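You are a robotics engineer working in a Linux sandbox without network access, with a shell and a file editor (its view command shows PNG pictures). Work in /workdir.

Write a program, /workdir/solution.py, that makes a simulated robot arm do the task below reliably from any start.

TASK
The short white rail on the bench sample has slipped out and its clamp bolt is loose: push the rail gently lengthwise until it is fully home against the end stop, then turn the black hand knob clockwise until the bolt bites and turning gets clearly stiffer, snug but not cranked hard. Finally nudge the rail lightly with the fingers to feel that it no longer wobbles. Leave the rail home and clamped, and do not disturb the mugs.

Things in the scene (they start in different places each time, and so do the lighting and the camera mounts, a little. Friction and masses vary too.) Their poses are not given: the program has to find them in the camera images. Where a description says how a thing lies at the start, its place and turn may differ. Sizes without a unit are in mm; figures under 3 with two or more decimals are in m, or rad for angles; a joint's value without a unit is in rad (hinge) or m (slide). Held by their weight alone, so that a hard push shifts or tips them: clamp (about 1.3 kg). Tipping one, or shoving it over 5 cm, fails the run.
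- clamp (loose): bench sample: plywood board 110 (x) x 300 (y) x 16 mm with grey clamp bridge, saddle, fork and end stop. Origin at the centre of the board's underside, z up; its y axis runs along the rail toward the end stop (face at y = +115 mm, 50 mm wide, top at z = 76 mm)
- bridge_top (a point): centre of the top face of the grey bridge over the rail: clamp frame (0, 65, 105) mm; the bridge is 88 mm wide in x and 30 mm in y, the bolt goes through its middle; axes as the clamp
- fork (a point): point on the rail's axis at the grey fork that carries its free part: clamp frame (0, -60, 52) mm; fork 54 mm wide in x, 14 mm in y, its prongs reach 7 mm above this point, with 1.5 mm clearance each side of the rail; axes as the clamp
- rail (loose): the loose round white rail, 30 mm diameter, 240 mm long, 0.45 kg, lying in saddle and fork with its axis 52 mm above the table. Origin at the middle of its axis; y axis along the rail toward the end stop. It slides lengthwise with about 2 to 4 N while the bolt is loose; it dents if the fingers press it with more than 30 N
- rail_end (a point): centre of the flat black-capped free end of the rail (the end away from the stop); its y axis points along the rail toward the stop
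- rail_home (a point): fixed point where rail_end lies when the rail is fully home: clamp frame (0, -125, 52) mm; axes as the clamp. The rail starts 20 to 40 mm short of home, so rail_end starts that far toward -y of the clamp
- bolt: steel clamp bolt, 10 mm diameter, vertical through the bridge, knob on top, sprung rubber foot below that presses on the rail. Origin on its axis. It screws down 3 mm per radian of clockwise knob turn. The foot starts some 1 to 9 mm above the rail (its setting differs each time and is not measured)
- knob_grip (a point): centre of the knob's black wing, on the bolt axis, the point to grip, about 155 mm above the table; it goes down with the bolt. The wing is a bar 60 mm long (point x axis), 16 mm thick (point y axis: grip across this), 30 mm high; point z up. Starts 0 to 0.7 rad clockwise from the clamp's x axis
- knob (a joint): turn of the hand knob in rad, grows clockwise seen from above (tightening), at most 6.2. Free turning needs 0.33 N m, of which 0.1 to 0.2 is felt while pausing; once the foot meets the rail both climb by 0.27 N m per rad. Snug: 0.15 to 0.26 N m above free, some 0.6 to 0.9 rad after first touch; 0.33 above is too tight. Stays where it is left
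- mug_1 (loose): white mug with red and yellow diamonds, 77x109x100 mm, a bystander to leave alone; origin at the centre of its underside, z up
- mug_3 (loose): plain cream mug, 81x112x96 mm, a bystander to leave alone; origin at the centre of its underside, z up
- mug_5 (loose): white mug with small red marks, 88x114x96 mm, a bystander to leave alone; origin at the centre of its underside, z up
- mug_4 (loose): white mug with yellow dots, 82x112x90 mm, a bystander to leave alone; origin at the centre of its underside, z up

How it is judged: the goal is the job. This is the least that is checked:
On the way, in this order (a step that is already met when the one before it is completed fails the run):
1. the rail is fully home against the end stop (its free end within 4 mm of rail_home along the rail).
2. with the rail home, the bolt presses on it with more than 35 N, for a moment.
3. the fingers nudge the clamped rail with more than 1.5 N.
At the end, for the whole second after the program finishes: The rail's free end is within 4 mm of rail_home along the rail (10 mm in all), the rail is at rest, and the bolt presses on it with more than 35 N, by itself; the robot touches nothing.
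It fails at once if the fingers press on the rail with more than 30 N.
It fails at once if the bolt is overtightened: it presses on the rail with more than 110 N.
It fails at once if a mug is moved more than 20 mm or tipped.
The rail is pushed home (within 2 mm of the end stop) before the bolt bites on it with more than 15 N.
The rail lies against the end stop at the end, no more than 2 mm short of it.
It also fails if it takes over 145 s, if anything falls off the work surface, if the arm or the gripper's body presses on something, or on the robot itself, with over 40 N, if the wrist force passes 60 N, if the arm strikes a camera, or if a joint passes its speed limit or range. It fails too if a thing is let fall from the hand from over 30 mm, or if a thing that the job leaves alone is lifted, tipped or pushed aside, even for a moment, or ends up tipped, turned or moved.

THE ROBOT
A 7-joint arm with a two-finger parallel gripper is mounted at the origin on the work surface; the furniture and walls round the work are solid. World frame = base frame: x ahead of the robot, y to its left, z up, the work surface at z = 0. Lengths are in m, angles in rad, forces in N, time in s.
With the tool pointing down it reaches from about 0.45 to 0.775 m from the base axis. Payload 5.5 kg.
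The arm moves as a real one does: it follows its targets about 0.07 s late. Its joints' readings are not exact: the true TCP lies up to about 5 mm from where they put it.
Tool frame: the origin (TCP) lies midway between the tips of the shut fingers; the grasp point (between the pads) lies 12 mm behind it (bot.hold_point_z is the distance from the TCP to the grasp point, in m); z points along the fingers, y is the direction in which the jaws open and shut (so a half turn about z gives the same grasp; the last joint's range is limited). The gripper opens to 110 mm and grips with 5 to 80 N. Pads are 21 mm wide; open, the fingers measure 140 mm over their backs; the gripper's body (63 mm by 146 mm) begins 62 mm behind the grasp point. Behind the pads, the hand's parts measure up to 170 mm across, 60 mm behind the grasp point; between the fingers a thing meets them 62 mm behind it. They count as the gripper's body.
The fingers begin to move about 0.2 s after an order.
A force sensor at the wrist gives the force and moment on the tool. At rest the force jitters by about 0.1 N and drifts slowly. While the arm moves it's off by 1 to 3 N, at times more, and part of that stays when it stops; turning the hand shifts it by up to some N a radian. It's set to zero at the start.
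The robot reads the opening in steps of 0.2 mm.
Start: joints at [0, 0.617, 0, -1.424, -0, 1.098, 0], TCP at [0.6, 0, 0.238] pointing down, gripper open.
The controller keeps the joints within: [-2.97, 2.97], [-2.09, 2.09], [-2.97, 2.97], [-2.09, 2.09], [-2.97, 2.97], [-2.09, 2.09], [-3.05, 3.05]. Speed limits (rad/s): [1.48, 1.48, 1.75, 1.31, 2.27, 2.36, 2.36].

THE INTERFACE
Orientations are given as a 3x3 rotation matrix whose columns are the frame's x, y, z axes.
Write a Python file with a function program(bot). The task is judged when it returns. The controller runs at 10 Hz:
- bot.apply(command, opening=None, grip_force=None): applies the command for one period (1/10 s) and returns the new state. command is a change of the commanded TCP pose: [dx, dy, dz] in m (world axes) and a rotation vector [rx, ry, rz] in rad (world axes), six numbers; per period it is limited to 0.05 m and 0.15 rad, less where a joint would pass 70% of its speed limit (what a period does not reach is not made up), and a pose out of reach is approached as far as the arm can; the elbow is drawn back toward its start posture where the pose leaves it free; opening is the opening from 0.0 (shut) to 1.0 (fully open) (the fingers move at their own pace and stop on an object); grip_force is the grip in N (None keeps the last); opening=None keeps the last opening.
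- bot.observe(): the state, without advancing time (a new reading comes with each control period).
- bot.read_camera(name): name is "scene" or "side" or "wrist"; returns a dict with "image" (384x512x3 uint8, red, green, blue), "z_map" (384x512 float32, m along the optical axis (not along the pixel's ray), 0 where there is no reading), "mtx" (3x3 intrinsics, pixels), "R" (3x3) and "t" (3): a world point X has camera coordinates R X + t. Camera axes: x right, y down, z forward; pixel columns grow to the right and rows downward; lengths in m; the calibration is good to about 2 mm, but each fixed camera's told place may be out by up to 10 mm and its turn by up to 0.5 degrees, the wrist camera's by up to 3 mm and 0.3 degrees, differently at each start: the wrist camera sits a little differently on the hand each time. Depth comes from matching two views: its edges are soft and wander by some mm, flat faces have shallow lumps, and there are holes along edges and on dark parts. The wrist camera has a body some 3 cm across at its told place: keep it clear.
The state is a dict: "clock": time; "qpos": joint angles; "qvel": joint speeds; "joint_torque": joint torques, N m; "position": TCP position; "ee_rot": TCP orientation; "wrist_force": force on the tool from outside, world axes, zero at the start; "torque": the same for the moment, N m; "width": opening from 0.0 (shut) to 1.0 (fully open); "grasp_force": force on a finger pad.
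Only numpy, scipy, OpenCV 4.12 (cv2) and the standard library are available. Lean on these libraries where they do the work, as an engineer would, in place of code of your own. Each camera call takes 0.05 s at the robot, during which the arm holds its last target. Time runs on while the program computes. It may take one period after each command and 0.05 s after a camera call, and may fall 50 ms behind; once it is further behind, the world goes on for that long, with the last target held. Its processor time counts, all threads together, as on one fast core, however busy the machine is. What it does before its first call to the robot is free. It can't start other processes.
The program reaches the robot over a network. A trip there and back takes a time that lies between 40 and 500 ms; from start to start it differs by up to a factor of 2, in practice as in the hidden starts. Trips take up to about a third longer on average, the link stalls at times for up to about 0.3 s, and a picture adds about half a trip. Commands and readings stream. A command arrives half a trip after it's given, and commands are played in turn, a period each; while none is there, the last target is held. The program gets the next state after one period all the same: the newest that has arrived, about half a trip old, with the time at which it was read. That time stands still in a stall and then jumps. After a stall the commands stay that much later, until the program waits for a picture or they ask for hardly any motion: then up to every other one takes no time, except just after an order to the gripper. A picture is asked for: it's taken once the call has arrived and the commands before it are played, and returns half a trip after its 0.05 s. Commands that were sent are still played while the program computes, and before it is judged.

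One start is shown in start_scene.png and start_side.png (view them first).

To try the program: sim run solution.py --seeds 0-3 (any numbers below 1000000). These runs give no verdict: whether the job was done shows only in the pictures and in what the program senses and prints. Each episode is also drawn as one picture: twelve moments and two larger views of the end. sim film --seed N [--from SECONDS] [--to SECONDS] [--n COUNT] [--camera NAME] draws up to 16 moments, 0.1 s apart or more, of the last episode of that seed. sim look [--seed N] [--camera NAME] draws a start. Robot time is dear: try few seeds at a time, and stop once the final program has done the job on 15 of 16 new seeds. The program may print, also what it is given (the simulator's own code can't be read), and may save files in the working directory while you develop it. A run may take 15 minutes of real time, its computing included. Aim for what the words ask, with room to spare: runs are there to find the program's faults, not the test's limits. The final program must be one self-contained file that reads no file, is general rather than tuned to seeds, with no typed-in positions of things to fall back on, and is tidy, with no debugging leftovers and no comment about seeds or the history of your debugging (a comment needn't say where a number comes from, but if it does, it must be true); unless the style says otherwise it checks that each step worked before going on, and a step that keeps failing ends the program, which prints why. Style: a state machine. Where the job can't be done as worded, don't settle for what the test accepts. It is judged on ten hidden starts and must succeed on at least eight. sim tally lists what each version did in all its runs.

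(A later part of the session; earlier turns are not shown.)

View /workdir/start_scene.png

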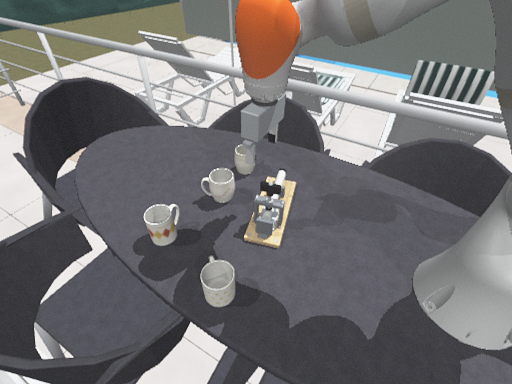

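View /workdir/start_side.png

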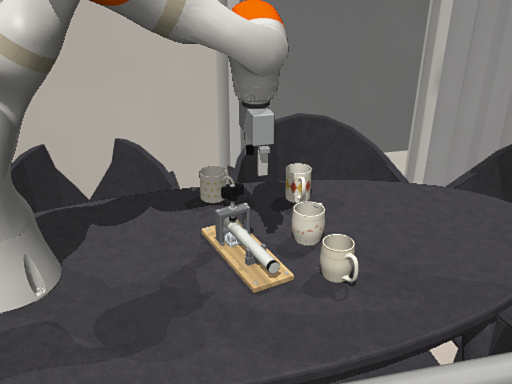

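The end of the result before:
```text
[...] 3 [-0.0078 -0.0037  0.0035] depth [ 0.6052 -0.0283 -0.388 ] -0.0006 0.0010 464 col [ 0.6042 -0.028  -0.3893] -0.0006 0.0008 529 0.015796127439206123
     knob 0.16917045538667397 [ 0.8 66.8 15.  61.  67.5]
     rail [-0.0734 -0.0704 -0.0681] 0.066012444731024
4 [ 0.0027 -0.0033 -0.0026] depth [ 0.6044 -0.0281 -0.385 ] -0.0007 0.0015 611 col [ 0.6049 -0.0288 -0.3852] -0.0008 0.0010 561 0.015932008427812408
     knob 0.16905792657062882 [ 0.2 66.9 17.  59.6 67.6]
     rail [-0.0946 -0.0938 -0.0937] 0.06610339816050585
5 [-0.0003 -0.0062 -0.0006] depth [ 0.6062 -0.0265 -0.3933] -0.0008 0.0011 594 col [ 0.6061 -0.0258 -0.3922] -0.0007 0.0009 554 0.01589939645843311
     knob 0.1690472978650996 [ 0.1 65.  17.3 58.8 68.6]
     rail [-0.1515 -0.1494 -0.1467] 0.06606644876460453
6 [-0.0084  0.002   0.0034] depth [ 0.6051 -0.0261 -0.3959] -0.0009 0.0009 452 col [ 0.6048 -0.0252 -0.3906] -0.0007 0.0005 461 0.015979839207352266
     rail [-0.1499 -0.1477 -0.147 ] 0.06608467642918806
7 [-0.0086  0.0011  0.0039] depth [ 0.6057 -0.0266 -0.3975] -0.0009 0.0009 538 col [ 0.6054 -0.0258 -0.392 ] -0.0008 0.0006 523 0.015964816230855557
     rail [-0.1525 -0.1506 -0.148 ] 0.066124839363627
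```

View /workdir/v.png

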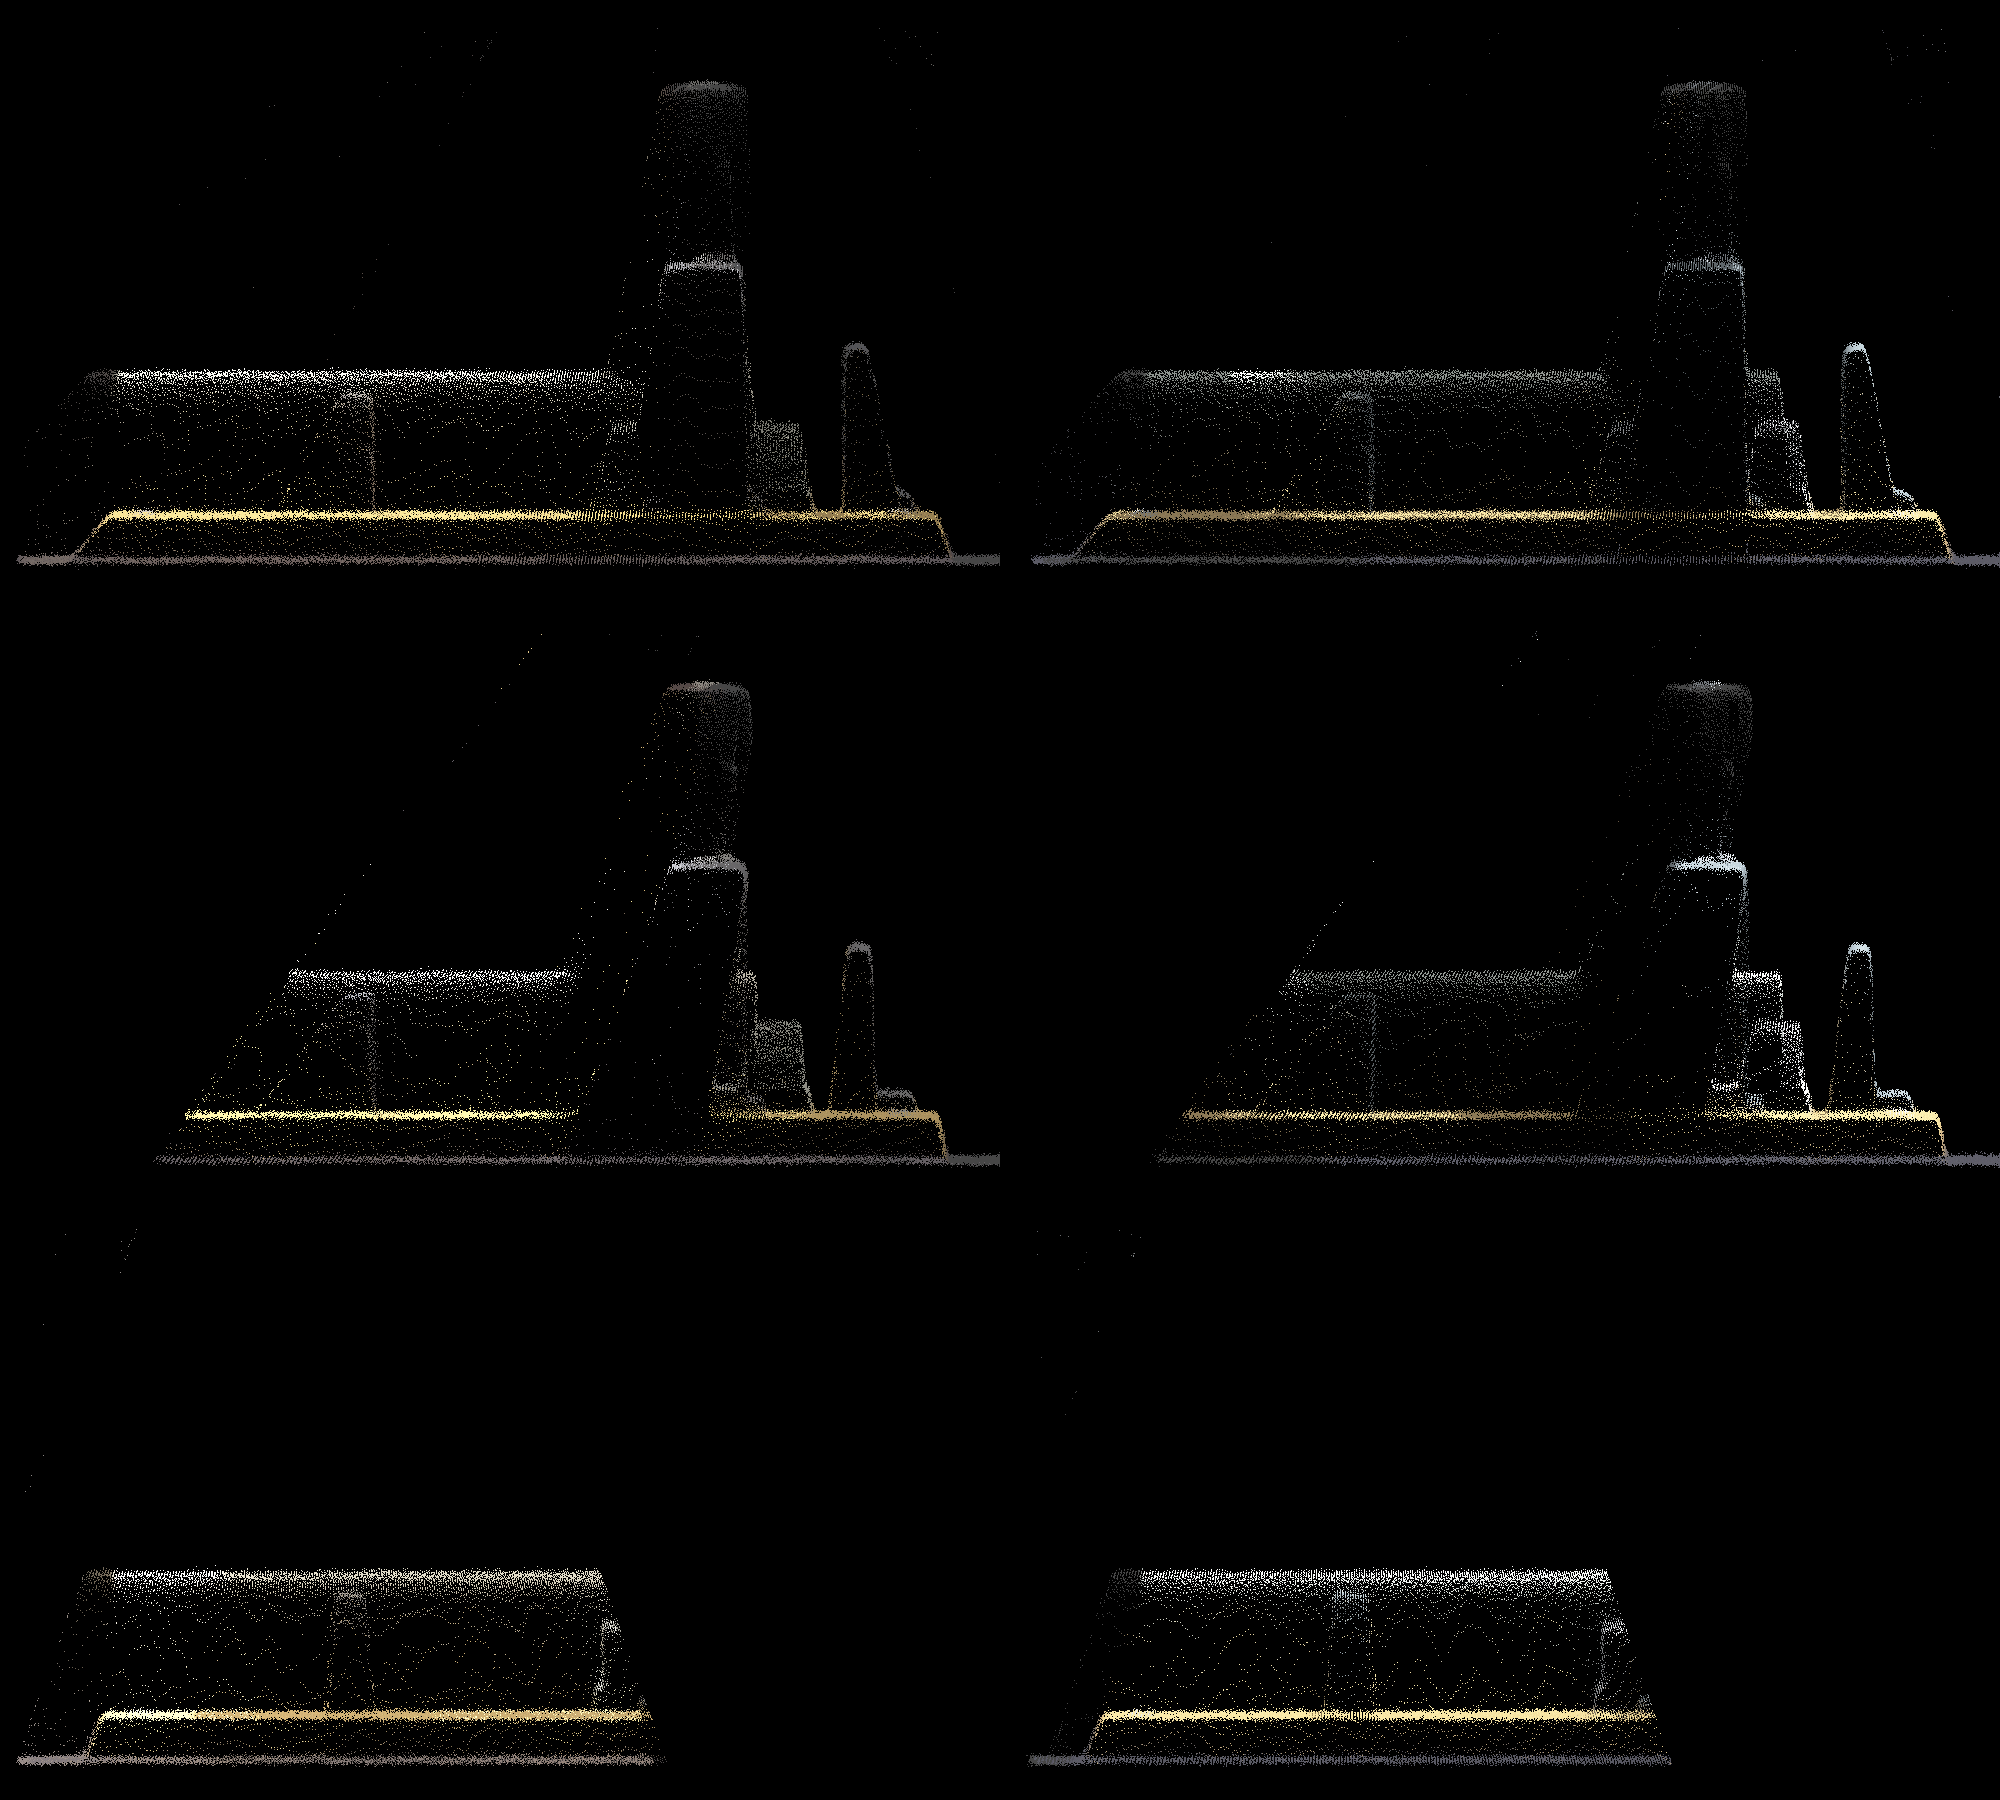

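```bash
cd /workdir; cat > solution.py <<'E'
"""Push the rail home, clamp it with the hand knob, and nudge it to feel that it is firm.

The job is a state machine (class Job): each state does one step, checks it and names
the next state. Units are m, rad, N and s.
"""
from collections import Counter
from dataclasses import dataclass

import cv2
import numpy as np
from scipy.optimize import least_squares
from scipy.spatial.transform import Rotation

# The bench sample, in the clamp frame.
BOARD_HALF = np.array([0.055, 0.150])
BOARD_TOP = 0.016
RAIL_RADIUS = 0.015
RAIL_TOP = 0.067
HOME_Y = -0.125
BOLT_Y = 0.065
WING_HEIGHT = 0.030
BOLT_LEAD = 0.003               # m per rad
TORQUE_SLOPE = 0.27             # N m per rad once the foot is on the rail
BLOCKS = (                      # rough shape: half width, y from, y to, top
    (0.055, -0.150, 0.150, BOARD_TOP),
    (0.015, -0.150, 0.085, 0.064),      # rail
    (0.027, -0.067, -0.053, 0.059),     # fork
    (0.025, 0.115, 0.127, 0.076),       # end stop
    (0.044, 0.050, 0.080, 0.105),       # bridge
    (0.020, 0.055, 0.075, 0.165),       # knob
)

# The robot.
PERIOD = 0.1
MAX_OPENING = 0.110
FINGER_HALF_WIDTH = 0.0105
WRIST_LIMIT = 2.9               # working range of the last joint
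CAMERA_REACH = 0.069            # the wrist camera sits this far from the tool axis
BUMP_FORCE = 15.0

# The job.
TRAVEL_Z = 0.22                 # fingertips clear the knob and the mugs
RAIL_WORK_Z = 0.042             # fingertips a little below the rail's axis
HOME_TOLERANCE = 0.0025
STOP_FORCE_RISE = 2.5           # above the sliding force
KNOB_GRIP = 70.0
SNUG_RISE = 0.205               # N m above free turning
MAX_TURN = 4.4
NUDGE_Y = -0.100
NUDGE_FORCE = 2.5
MAX_TRIES = 3
TIME_LIMIT = 138.0


class Retry(Exception):
    """A step did not work and may be tried again."""


class Abort(Exception):
    """The job cannot go on safely."""


def rot_z(angle):
    return Rotation.from_rotvec([0.0, 0.0, angle]).as_matrix()


def wrap(angle, period=2 * np.pi):
    return (angle + period / 2) % period - period / 2


# ---------------------------------------------------------------- perception

@dataclass
class Clamp:
    """Pose of the clamp frame on the table."""
    x: float
    y: float
    yaw: float
    z: float = 0.0

    def direction(self, x, y, z=0.0):
        return rot_z(self.yaw) @ [x, y, z]

    def point(self, x, y, z):
        return self.direction(x, y, z) + [self.x, self.y, self.z]

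    def local_xy(self, points):
        return (points[..., :2] - [self.x, self.y]) @ rot_z(self.yaw)[:2, :2]


class View:
    """A depth picture as world points, with their heights above the table seen in it."""

    def __init__(self, shot):
        depth = np.where(shot["z_map"] > 0, shot["z_map"], np.nan)
        rows, cols = np.indices(depth.shape)
        pixels = np.dstack([cols, rows, np.ones_like(rows)])
        self.eye = -shot["R"].T @ shot["t"]
        self.rays = pixels @ (np.linalg.inv(shot["mtx"]).T @ shot["R"])
        self.points = self.eye + self.rays * depth[..., None]
        self.plane = self._fit_table()
        self.height = self.points[..., 2] - self.table_z(self.points)

    def _fit_table(self):
        points = self.points[::3, ::3].reshape(-1, 3)
        reach = np.hypot(points[:, 0], points[:, 1])
        points = points[(abs(points[:, 2]) < 0.03) & (reach > 0.25) & (reach < 0.9)]
        if len(points) < 300:
            raise Retry("the table is not in view")
        basis = np.c_[points[:, :2], np.ones(len(points))]
        plane = np.array([0.0, 0.0, np.percentile(points[:, 2], 40)])
        for band in (0.010, 0.005, 0.003):
            flat = abs(basis @ plane - points[:, 2]) < band
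            plane = np.linalg.lstsq(basis[flat], points[flat, 2], rcond=None)[0]
        return plane

    def table_z(self, points):
        return points[..., :2] @ self.plane[:2] + self.plane[2]

    def cast(self, height):
        """Where each pixel's ray passes the given height above the table."""
        normal = np.r_[-self.plane[:2], 1.0]
        along = (height + self.plane[2] - self.eye @ normal) / (self.rays @ normal)
        return self.eye + self.rays * along[..., None]


def largest_blob(mask):
    """The largest connected part of a mask, with small depth holes filled."""
    mask = cv2.morphologyEx(mask.astype(np.uint8), cv2.MORPH_CLOSE, np.ones((3, 3), np.uint8))
    contours, _ = cv2.findContours(mask, cv2.RETR_EXTERNAL, cv2.CHAIN_APPROX_NONE)
    blob = np.zeros_like(mask)
    if contours:
        cv2.drawContours(blob, [max(contours, key=cv2.contourArea)], 0, 1, cv2.FILLED)
    return blob > 0


def search_clamp(views):
    """Rough clamp pose: match its shape, turned all ways, to a height map of the table."""
    cell, corner, shape = 0.005, np.array([0.15, -0.55]), (170, 220)
    levels = (0.009, 0.040, 0.085, 0.125)
    heights = np.full(shape, -np.inf)
    for view in views:
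        low = (view.height > -0.02) & (view.height < 0.19)
        index = np.floor((view.points[low][:, :2] - corner) / cell).astype(int)
        inside = ((index >= 0) & (index < shape)).all(axis=1)
        np.maximum.at(heights, tuple(index[inside].T), view.height[low][inside])
    layers = np.dstack([np.isfinite(heights) * np.where(heights > z, 1, -1) for z in levels])

    half = 36
    grid = np.dstack(np.mgrid[-half:half + 1, -half:half + 1]) * cell
    best_score, best = 0.0, None
    for yaw in np.radians(np.arange(-180, 180, 6)):
        x, y = np.moveaxis(Clamp(0.0, 0.0, yaw).local_xy(grid), -1, 0)
        model = np.max([top * ((abs(x) <= w) & (y >= y0) & (y <= y1))
                        for w, y0, y1, top in BLOCKS], axis=0)
        around = (abs(x) < BOARD_HALF[0] + 0.02) & (abs(y) < BOARD_HALF[1] + 0.02)
        parts = [(model > z, around & (model <= z)) for z in levels]
        template = np.dstack([solid / solid.sum() - air / air.sum() for solid, air in parts])
        scores = cv2.matchTemplate(np.float32(layers), np.float32(template), cv2.TM_CCORR)
        _, score, _, (col, row) = cv2.minMaxLoc(scores / (2 * len(levels)))
        if score > best_score:
            best_score = score
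            best = Clamp(*(corner + (np.array([row, col]) + half + 0.5) * cell), yaw)
    if best_score < 0.5:
        raise Retry(f"nothing on the table looks like the clamp (match {best_score:.2f})")
    return best


def fit_board(view, guess):
    """Exact clamp pose: fit the board's rectangle to its outline, seen from above."""
    near = (abs(guess.local_xy(view.points)) < BOARD_HALF + 0.03).all(axis=-1)
    blob = largest_blob(near & (view.height > BOARD_TOP / 2))
    inner = cv2.erode(blob.astype(np.uint8), np.ones((3, 3), np.uint8)) > 0
    outline = view.cast(BOARD_TOP)[blob & ~inner]

    def misfit(pose, points):
        return (abs(Clamp(*pose).local_xy(points)) - BOARD_HALF).max(axis=1)

    pose = [guess.x, guess.y, guess.yaw]
    for gate in (0.025, 0.008, 0.004):
        edge = outline[abs(misfit(pose, outline)) < gate]
        if len(edge) < 250:
            raise Retry("the board's outline is not clear")
        pose = least_squares(misfit, pose, args=(edge,), loss="cauchy", f_scale=gate / 4).x
    return Clamp(*pose, view.table_z(pose[:2]))


def measure_gap(view, clamp):
    """How far the rail's free end is short of home, seen from above that end."""
    x, y = np.moveaxis(clamp.local_xy(view.cast(RAIL_TOP)), -1, 0)
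    strip = (abs(x) < RAIL_RADIUS / 2) & (y > HOME_Y - 0.07) & (y < HOME_Y + 0.05)
    rail = largest_blob(strip & (view.height > (RAIL_TOP + BOARD_TOP) / 2))
    if rail.sum() < 100:
        raise Retry("the rail's free end is not in view")
    return HOME_Y - np.mean(np.sort(y[rail])[:12])


def measure_wing(view, clamp):
    """Centre of the top of the knob's wing, and the yaw of its long side."""
    off_axis = np.linalg.norm(clamp.local_xy(view.points) - [0.0, BOLT_Y], axis=-1)
    knob = (off_axis < 0.042) & (view.height > 0.125) & (view.height < 0.185)
    if knob.sum() < 200:
        raise Retry("the knob is not in view")
    top = np.percentile(view.height[knob], 80)
    face = view.cast(top - 0.002)[largest_blob(knob & (view.height > top - 0.006))]
    spread, axes = np.linalg.eigh(np.cov(face[:, :2].T))
    thickness, length = np.sqrt(12 * spread)
    if not (0.010 < thickness < 0.022 and 0.048 < length < 0.068):
        raise Retry(f"the knob looks wrong ({length * 1e3:.0f} x {thickness * 1e3:.0f} mm)")
    return face.mean(axis=0) + [0.0, 0.0, 0.002], np.arctan2(axes[1, 1], axes[0, 1])


# ---------------------------------------------------------------- motion

class Arm:
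    """Keeps the commanded pose of the downward-pointing tool: a position and a yaw.

    At yaw 0 the jaws open along world y and the wrist camera is on the +x side.
    """

    def __init__(self, bot):
        self.bot = bot
        self.state = bot.observe()
        self.position = self.state["position"].copy()
        self.rotation = self.state["ee_rot"].copy()
        self.yaw = np.arctan2(-self.rotation[0, 1], self.rotation[1, 1])
        self.deadline = TIME_LIMIT

    @property
    def force(self):
        return self.state["wrist_force"]

    @property
    def opening(self):
        return self.state["width"] * MAX_OPENING

    def lag(self):
        """The rotation from the last reading to the commanded orientation."""
        return Rotation.from_matrix(self.rotation @ self.state["ee_rot"].T).as_rotvec()

    def wrist_angle(self, yaw):
        """About where the last joint would be at the given yaw."""
        return self.state["qpos"][6] - self.lag()[2] - (yaw - self.yaw)

    def step(self, shift=(0.0, 0.0, 0.0), turn=0.0, **gripper):
        self.position = self.position + shift
        self.yaw += turn
        rotation = rot_z(self.yaw) @ np.diag([-1.0, 1.0, -1.0])
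        change = Rotation.from_matrix(rotation @ self.rotation.T).as_rotvec()
        self.rotation = rotation
        self.state = self.bot.apply(np.r_[shift, change], **gripper)
        if self.state["clock"] > self.deadline:
            raise Abort("out of time")

    def jaws(self, opening, force=None):
        self.step(opening=opening / MAX_OPENING, grip_force=force)

    def wait_for_jaws(self, low, high):
        """Whether the jaws come to rest at an opening between low and high."""
        for _ in range(35):
            before, clock = self.opening, self.state["clock"]
            self.step()
            still = self.state["clock"] > clock and abs(self.opening - before) < 0.0003
            if still and low < self.opening < high:
                return True
        return False

    def move(self, position, yaw=None, speed=0.15, settle=True):
        """A smooth straight move that stops on an unexpected contact."""
        shift = position - self.position
        turn = 0.0 if yaw is None else yaw - self.yaw
        duration = 1.5 * max(np.linalg.norm(shift) / speed, abs(turn) / 1.3)
        phase = np.linspace(0.0, 1.0, int(duration / PERIOD) + 4)
        for share in np.diff(phase ** 2 * (3 - 2 * phase)):
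            self.step(share * shift, share * turn)
            if np.linalg.norm(self.force) > BUMP_FORCE:
                raise Retry("the hand bumped into something")
        if settle:
            self.settle()

    def settle(self):
        """Wait until the readings show the arm at its commanded pose."""
        for _ in range(25):
            self.step()
            error = np.linalg.norm(self.position - self.state["position"])
            if error < 0.0005 and np.linalg.norm(self.lag()) < 0.004:
                return
        self.position = self.state["position"].copy()
        self.yaw -= self.lag()[2]
        self.rotation = self.state["ee_rot"].copy()
        raise Retry("the arm did not reach its target")

    def rise(self, z=TRAVEL_Z):
        if self.position[2] < z - 0.001:
            self.move(np.r_[self.position[:2], z], settle=False)

    def mean(self, key, periods=5):
        """Hold still and average a reading."""
        readings = []
        for _ in range(periods):
            self.step()
            readings.append(self.state[key])
        return np.mean(readings, axis=0)

    def look(self, camera="wrist"):
        return View(self.bot.read_camera(camera))


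# ---------------------------------------------------------------- the job

class Job:
    """Each state is a method that returns the next state, or None when the job is done."""

    def __init__(self, bot):
        self.bot = bot
        self.arm = Arm(bot)
        self.clamp = None
        self.gap = None             # how far the rail is short of home
        self.pushes = 0
        self.wing_top = None
        self.wing_yaw = None
        self.turned = 0.0           # clockwise turn given to the knob so far
        self.torques = []           # (turn, torque) while the knob is turning

    def run(self):
        state, failures = self.find_clamp, Counter()
        while state is not None:
            name = state.__name__
            try:
                state = state()
            except Retry as fault:
                failures[name] += 1
                self.report(f"{name} failed: {fault}")
                if failures[name] == MAX_TRIES:
                    raise Abort(f"{name} keeps failing: {fault}") from fault
                self.withdraw()

    def report(self, text):
        print(f"[{self.arm.state['clock']:5.1f} s] {text}")

    def withdraw(self):
        """Let go of whatever is held and lift the hand clear."""
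        arm = self.arm
        if arm.opening > 0.005:
            arm.jaws(0.05)
            arm.wait_for_jaws(0.045, 0.055)
        while arm.position[2] < TRAVEL_Z:
            arm.step([0.0, 0.0, 0.006])

    def rail_yaw(self):
        """Hand yaw with the jaws across the rail and the camera toward the end stop."""
        return wrap(self.clamp.yaw + np.pi / 2)

    def look_at_rail(self):
        """Measure the clamp's pose and the rail's gap, with the camera above the free end."""
        self.arm.rise()
        self.arm.move(self.clamp.point(0.0, HOME_Y - CAMERA_REACH, TRAVEL_Z), self.rail_yaw())
        view = self.arm.look()
        self.clamp = fit_board(view, self.clamp)
        self.gap = measure_gap(view, self.clamp)
        self.report(f"the rail is {self.gap * 1e3:.1f} mm short of home {self.clamp}")
        return view

    # States

    def find_clamp(self):
        self.clamp = search_clamp([self.arm.look("scene"), self.arm.look("side")])
        return self.find_rail

    def find_rail(self):
        self.arm.jaws(0.0, 20.0)
        self.look_at_rail()
        return self.push_rail

    def push_rail(self):
        arm, clamp = self.arm, self.clamp
        along = clamp.direction(0.0, 1.0)
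        end_y = HOME_Y - self.gap - FINGER_HALF_WIDTH
        arm.move(clamp.point(0.0, end_y - 0.012, RAIL_TOP + 0.02), settle=False)
        arm.move(clamp.point(0.0, end_y - 0.012, RAIL_WORK_Z), speed=0.06)
        zero = arm.mean("wrist_force")
        forces = []
        while True:
            to_go = HOME_Y - FINGER_HALF_WIDTH - clamp.local_xy(arm.position)[1]
            if to_go < -0.006:
                break
            speed = np.clip(0.0015 + (to_go - 0.004), 0.0015, 0.007)
            arm.step(along * speed * PERIOD)
            push = (zero - arm.force) @ along
            forces.append(push)
            if to_go < 0.004 and np.median(forces[-3:]) > 6.5:
                break
        arm.mean("wrist_force", 10)
        arm.move(arm.position - 0.012 * along, speed=0.04, settle=False)
        return self.check_home

    def check_home(self):
        self.look_at_rail()
        return self.find_knob

    def find_knob(self):
        """Look at the wing from two sides, so that the camera's mounting error cancels."""
        arm = self.arm
        arm.jaws(0.09)
        arm.rise()
        above = self.clamp.point(0.0, BOLT_Y, 0.195)
        arm.move(np.r_[above[:2], TRAVEL_Z], self.clamp.yaw - 0.35, settle=False)
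        arm.move(above)
        first_yaw = arm.yaw
        first, wing_yaw = measure_wing(arm.look(), self.clamp)
        wing_yaw = arm.yaw + wrap(wing_yaw - arm.yaw, np.pi)
        arm.move(above, min(wing_yaw + np.pi, arm.yaw + arm.wrist_angle(arm.yaw) + WRIST_LIMIT))
        second, second_wing_yaw = measure_wing(arm.look(), self.clamp)
        model = np.block([[np.eye(2), rot_z(yaw)[:2, :2]] for yaw in (first_yaw, arm.yaw)])
        solution = np.linalg.solve(model, np.r_[first[:2], second[:2]])
        self.wing_top = np.r_[solution[:2], (first[2] + second[2]) / 2]
        self.wing_yaw = wing_yaw + wrap(second_wing_yaw - wing_yaw, np.pi) / 2
        self.report(f"wing {first} {second} {solution} {wing_yaw} {second_wing_yaw}")
        return self.grip_knob

    def grip_knob(self):
        arm = self.arm
        room = arm.wrist_angle(self.wing_yaw) + WRIST_LIMIT + 0.02
        yaw = self.wing_yaw + np.pi * np.floor(room / np.pi)
        arm.move(np.r_[self.wing_top[:2], arm.position[2]], yaw, settle=False)
        arm.jaws(0.04)
        arm.move(self.wing_top - [0.0, 0.0, WING_HEIGHT / 2 + self.bot.hold_point_z - 0.002], speed=0.06)
        self.zero_force = arm.mean("wrist_force")
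        self.zero_torque = arm.mean("torque", 2)
        arm.jaws(0.0, 10.0)
        if not arm.wait_for_jaws(0.012, 0.021):
            raise Retry(f"the jaws did not close on the wing ({arm.opening * 1e3:.0f} mm)")
        arm.jaws(0.0, KNOB_GRIP)
        arm.mean("torque", 8)
        return self.turn_knob

    def turn_knob(self):
        arm = self.arm
        while arm.wrist_angle(arm.yaw) < WRIST_LIMIT and self.turned < MAX_TURN:
            turn = 0.025
            arm.step([0.0, 0.0, -BOLT_LEAD * turn], -turn)
            self.turned += turn
            torque = arm.state["torque"][2] - self.zero_torque[2]
            self.torques.append((self.turned + arm.lag()[2], torque))
            if np.median([t for _, t in self.torques[-3:]]) > 0.33 + 0.17:
                break
        self.report(f"turned {self.turned}")
        arm.mean("torque", 15)
        self.withdraw()
        return self.nudge_rail

    def nudge_rail(self):
        arm = self.arm
        self.look_at_rail()
        clamp = self.clamp
        arm.jaws(0.044)
        arm.move(clamp.point(0.0, NUDGE_Y, RAIL_TOP + 0.02), settle=False)
        centre = clamp.point(0.0, NUDGE_Y, RAIL_WORK_Z)
        arm.move(centre, speed=0.06)
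        for side in (1.0, -1.0):
            across = clamp.direction(side, 0.0)
            zero = arm.mean("wrist_force")
            for _ in range(80):
                arm.step(across * 0.00015)
                if (zero - arm.force) @ across > NUDGE_FORCE:
                    break
            arm.mean("wrist_force", 10)
            arm.move(centre, speed=0.02)
        self.look_at_rail()
        return None


def program(bot):
    job = Job(bot)
    try:
        job.run()
    except Abort as fault:
        job.report(f"stopped: {fault}")
        job.arm.deadline = np.inf
        job.withdraw()
    else:
        job.report("done: the rail is home and clamped")
E
cat > wrap.txt <<'E'

import pickle, sys
_program=program
class Rec:
    def __init__(s,b): s.b=b; s.log=[]; s.shots=[]; s.hold_point_z=b.hold_point_z; s.cmd=np.zeros(6)
    def observe(s): return s.b.observe()
    def apply(s,c,**k):
        st=s.b.apply(c,**k); s.cmd=s.cmd+c; f=sys._getframe(); name=''
        while f:
            if f.f_back and f.f_back.f_code.co_name=='run' and 'failures' in f.f_back.f_locals: name=f.f_code.co_name; break
            f=f.f_back
        s.log.append(dict(st,cmd=s.cmd,name=name)); return st
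    def read_camera(s,n):
        c=s.b.read_camera(n); s.shots.append((n,len(s.log),c)); return c
def program(bot):
    r=Rec(bot)
    try: _program(r)
    finally:
        tag='%06d'%int(abs(r.shots[0][2]['t'][0])*1e6); print('tag',tag)
        pickle.dump((r.log,r.shots),open('data/r_%s.pkl'%tag,'wb'))
E
cat > plot.py <<'E'
import sys,pickle,numpy as np,cv2
def panel(t,ys,title,W=640,H=260):
    im=np.full((H,W,3),255,'u1'); ys=np.atleast_2d(ys); lo,hi=ys.min(),ys.max()+1e-6
    X=lambda a:(45+(a-t.min())/(np.ptp(t)+1e-9)*(W-55)).astype(int); Y=lambda a:(H-20-(a-lo)/(hi-lo)*(H-40)).astype(int)
    for v in np.linspace(lo,hi,6): cv2.line(im,(45,Y(v)),(W,Y(v)),(225,)*3); cv2.putText(im,'%.2f'%v,(0,Y(v)),0,.38,(0,0,0))
    for v in np.linspace(t.min(),t.max(),8): cv2.putText(im,'%.1f'%v,(X(v)-12,H-4),0,.38,(0,0,0))
    for y,c in zip(ys,((0,0,220),(0,150,0),(220,0,0),(0,0,0))): cv2.polylines(im,[np.c_[X(t),Y(y)].astype('i4')],False,c,1,cv2.LINE_AA)
    cv2.putText(im,title,(60,12),0,.45,(0,0,0)); return im
rows=[]
for tag in sys.argv[1:]:
    log,_=pickle.load(open('data/r_%s.pkl'%tag,'rb'))
    def g(names,k): return np.array([s[k] for s in log if s['name'] in names])
    K=('grip_knob','turn_knob','release_knob'); N=('nudge_rail',); P=('push_rail',)
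    k=g(N,'position')[:,2]<.05
    rows.append(np.hstack([panel(g(P,'clock'),g(P,'wrist_force').T,tag+' push F',500),panel(g(K,'clock'),g(K,'wrist_force').T,'knob F',500),panel(g(K,'clock'),g(K,'torque').T,'knob T',500),panel(g(N,'clock')[k],g(N,'wrist_force')[k].T,'nudge F',500)]))
cv2.imwrite('v.png',np.vstack(rows))
E
cat solution.py wrap.txt > dev.py; time sim run dev.py --seeds 0-2 | tee out.txt; python plot.py $(grep -oP 'tag \K\d+' out.txt)
```

View /workdir/v.png

```text
seed 0: ran (9.09 s, 0.32 s of it while the program computed)
  peaks (forces smoothed over 0.04 s; joint_speed as a share of its limit): {'wrist_N': 3.12, 'joint_speed': 0.38}
  printed:
    [  4.4 s] find_rail failed: the board's outline is not clear
    [  5.8 s] find_rail failed: the board's outline is not clear
    [  6.9 s] find_rail failed: the board's outline is not clear
    [  6.9 s] stopped: find_rail keeps failing: the board's outline is not clear
    tag 529584
seed 1: ran (10.09 s, 0.45 s of it while the program computed)
  peaks (forces smoothed over 0.04 s; joint_speed as a share of its limit): {'wrist_N': 0.41, 'joint_speed': 0.52}
  printed:
    [  5.0 s] find_rail failed: the board's outline is not clear
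    [  6.3 s] find_rail failed: the board's outline is not clear
    [  7.6 s] find_rail failed: the board's outline is not clear
    [  7.6 s] stopped: find_rail keeps failing: the board's outline is not clear
    tag 568671
seed 2: ran (9.01 s, 0.23 s of it while the program computed)
  peaks (forces smoothed over 0.04 s; joint_speed as a share of its limit): {'wrist_N': 1.44, 'joint_speed': 0.49}
  printed:
    [  4.0 s] find_rail failed: the board's outline is not clear
    [  5.3 s] find_rail failed: the board's outline is not clear
    [  6.7 s] find_rail failed: the board's outline is not clear
    [  6.7 s] stopped: find_rail keeps failing: the board's outline is not clear
    tag 530242
seed 0 drawn, picture: /workdir/pics/film_9_0.png
seed 1 drawn, picture: /workdir/pics/film_9_1.png
seed 2 drawn, picture: /workdir/pics/film_9_2.png
3 run

real	0m16.721s
user	0m0.038s
sys	0m0.006s
Traceback (most recent call last):
  File "/workdir/plot.py", line 14, in <module>
    k=g(N,'position')[:,2]<.05
      ~~~~~~~~~~~~~~~^^^^^
IndexError: too many indices for array: array is 1-dimensional, but 2 were indexed
```

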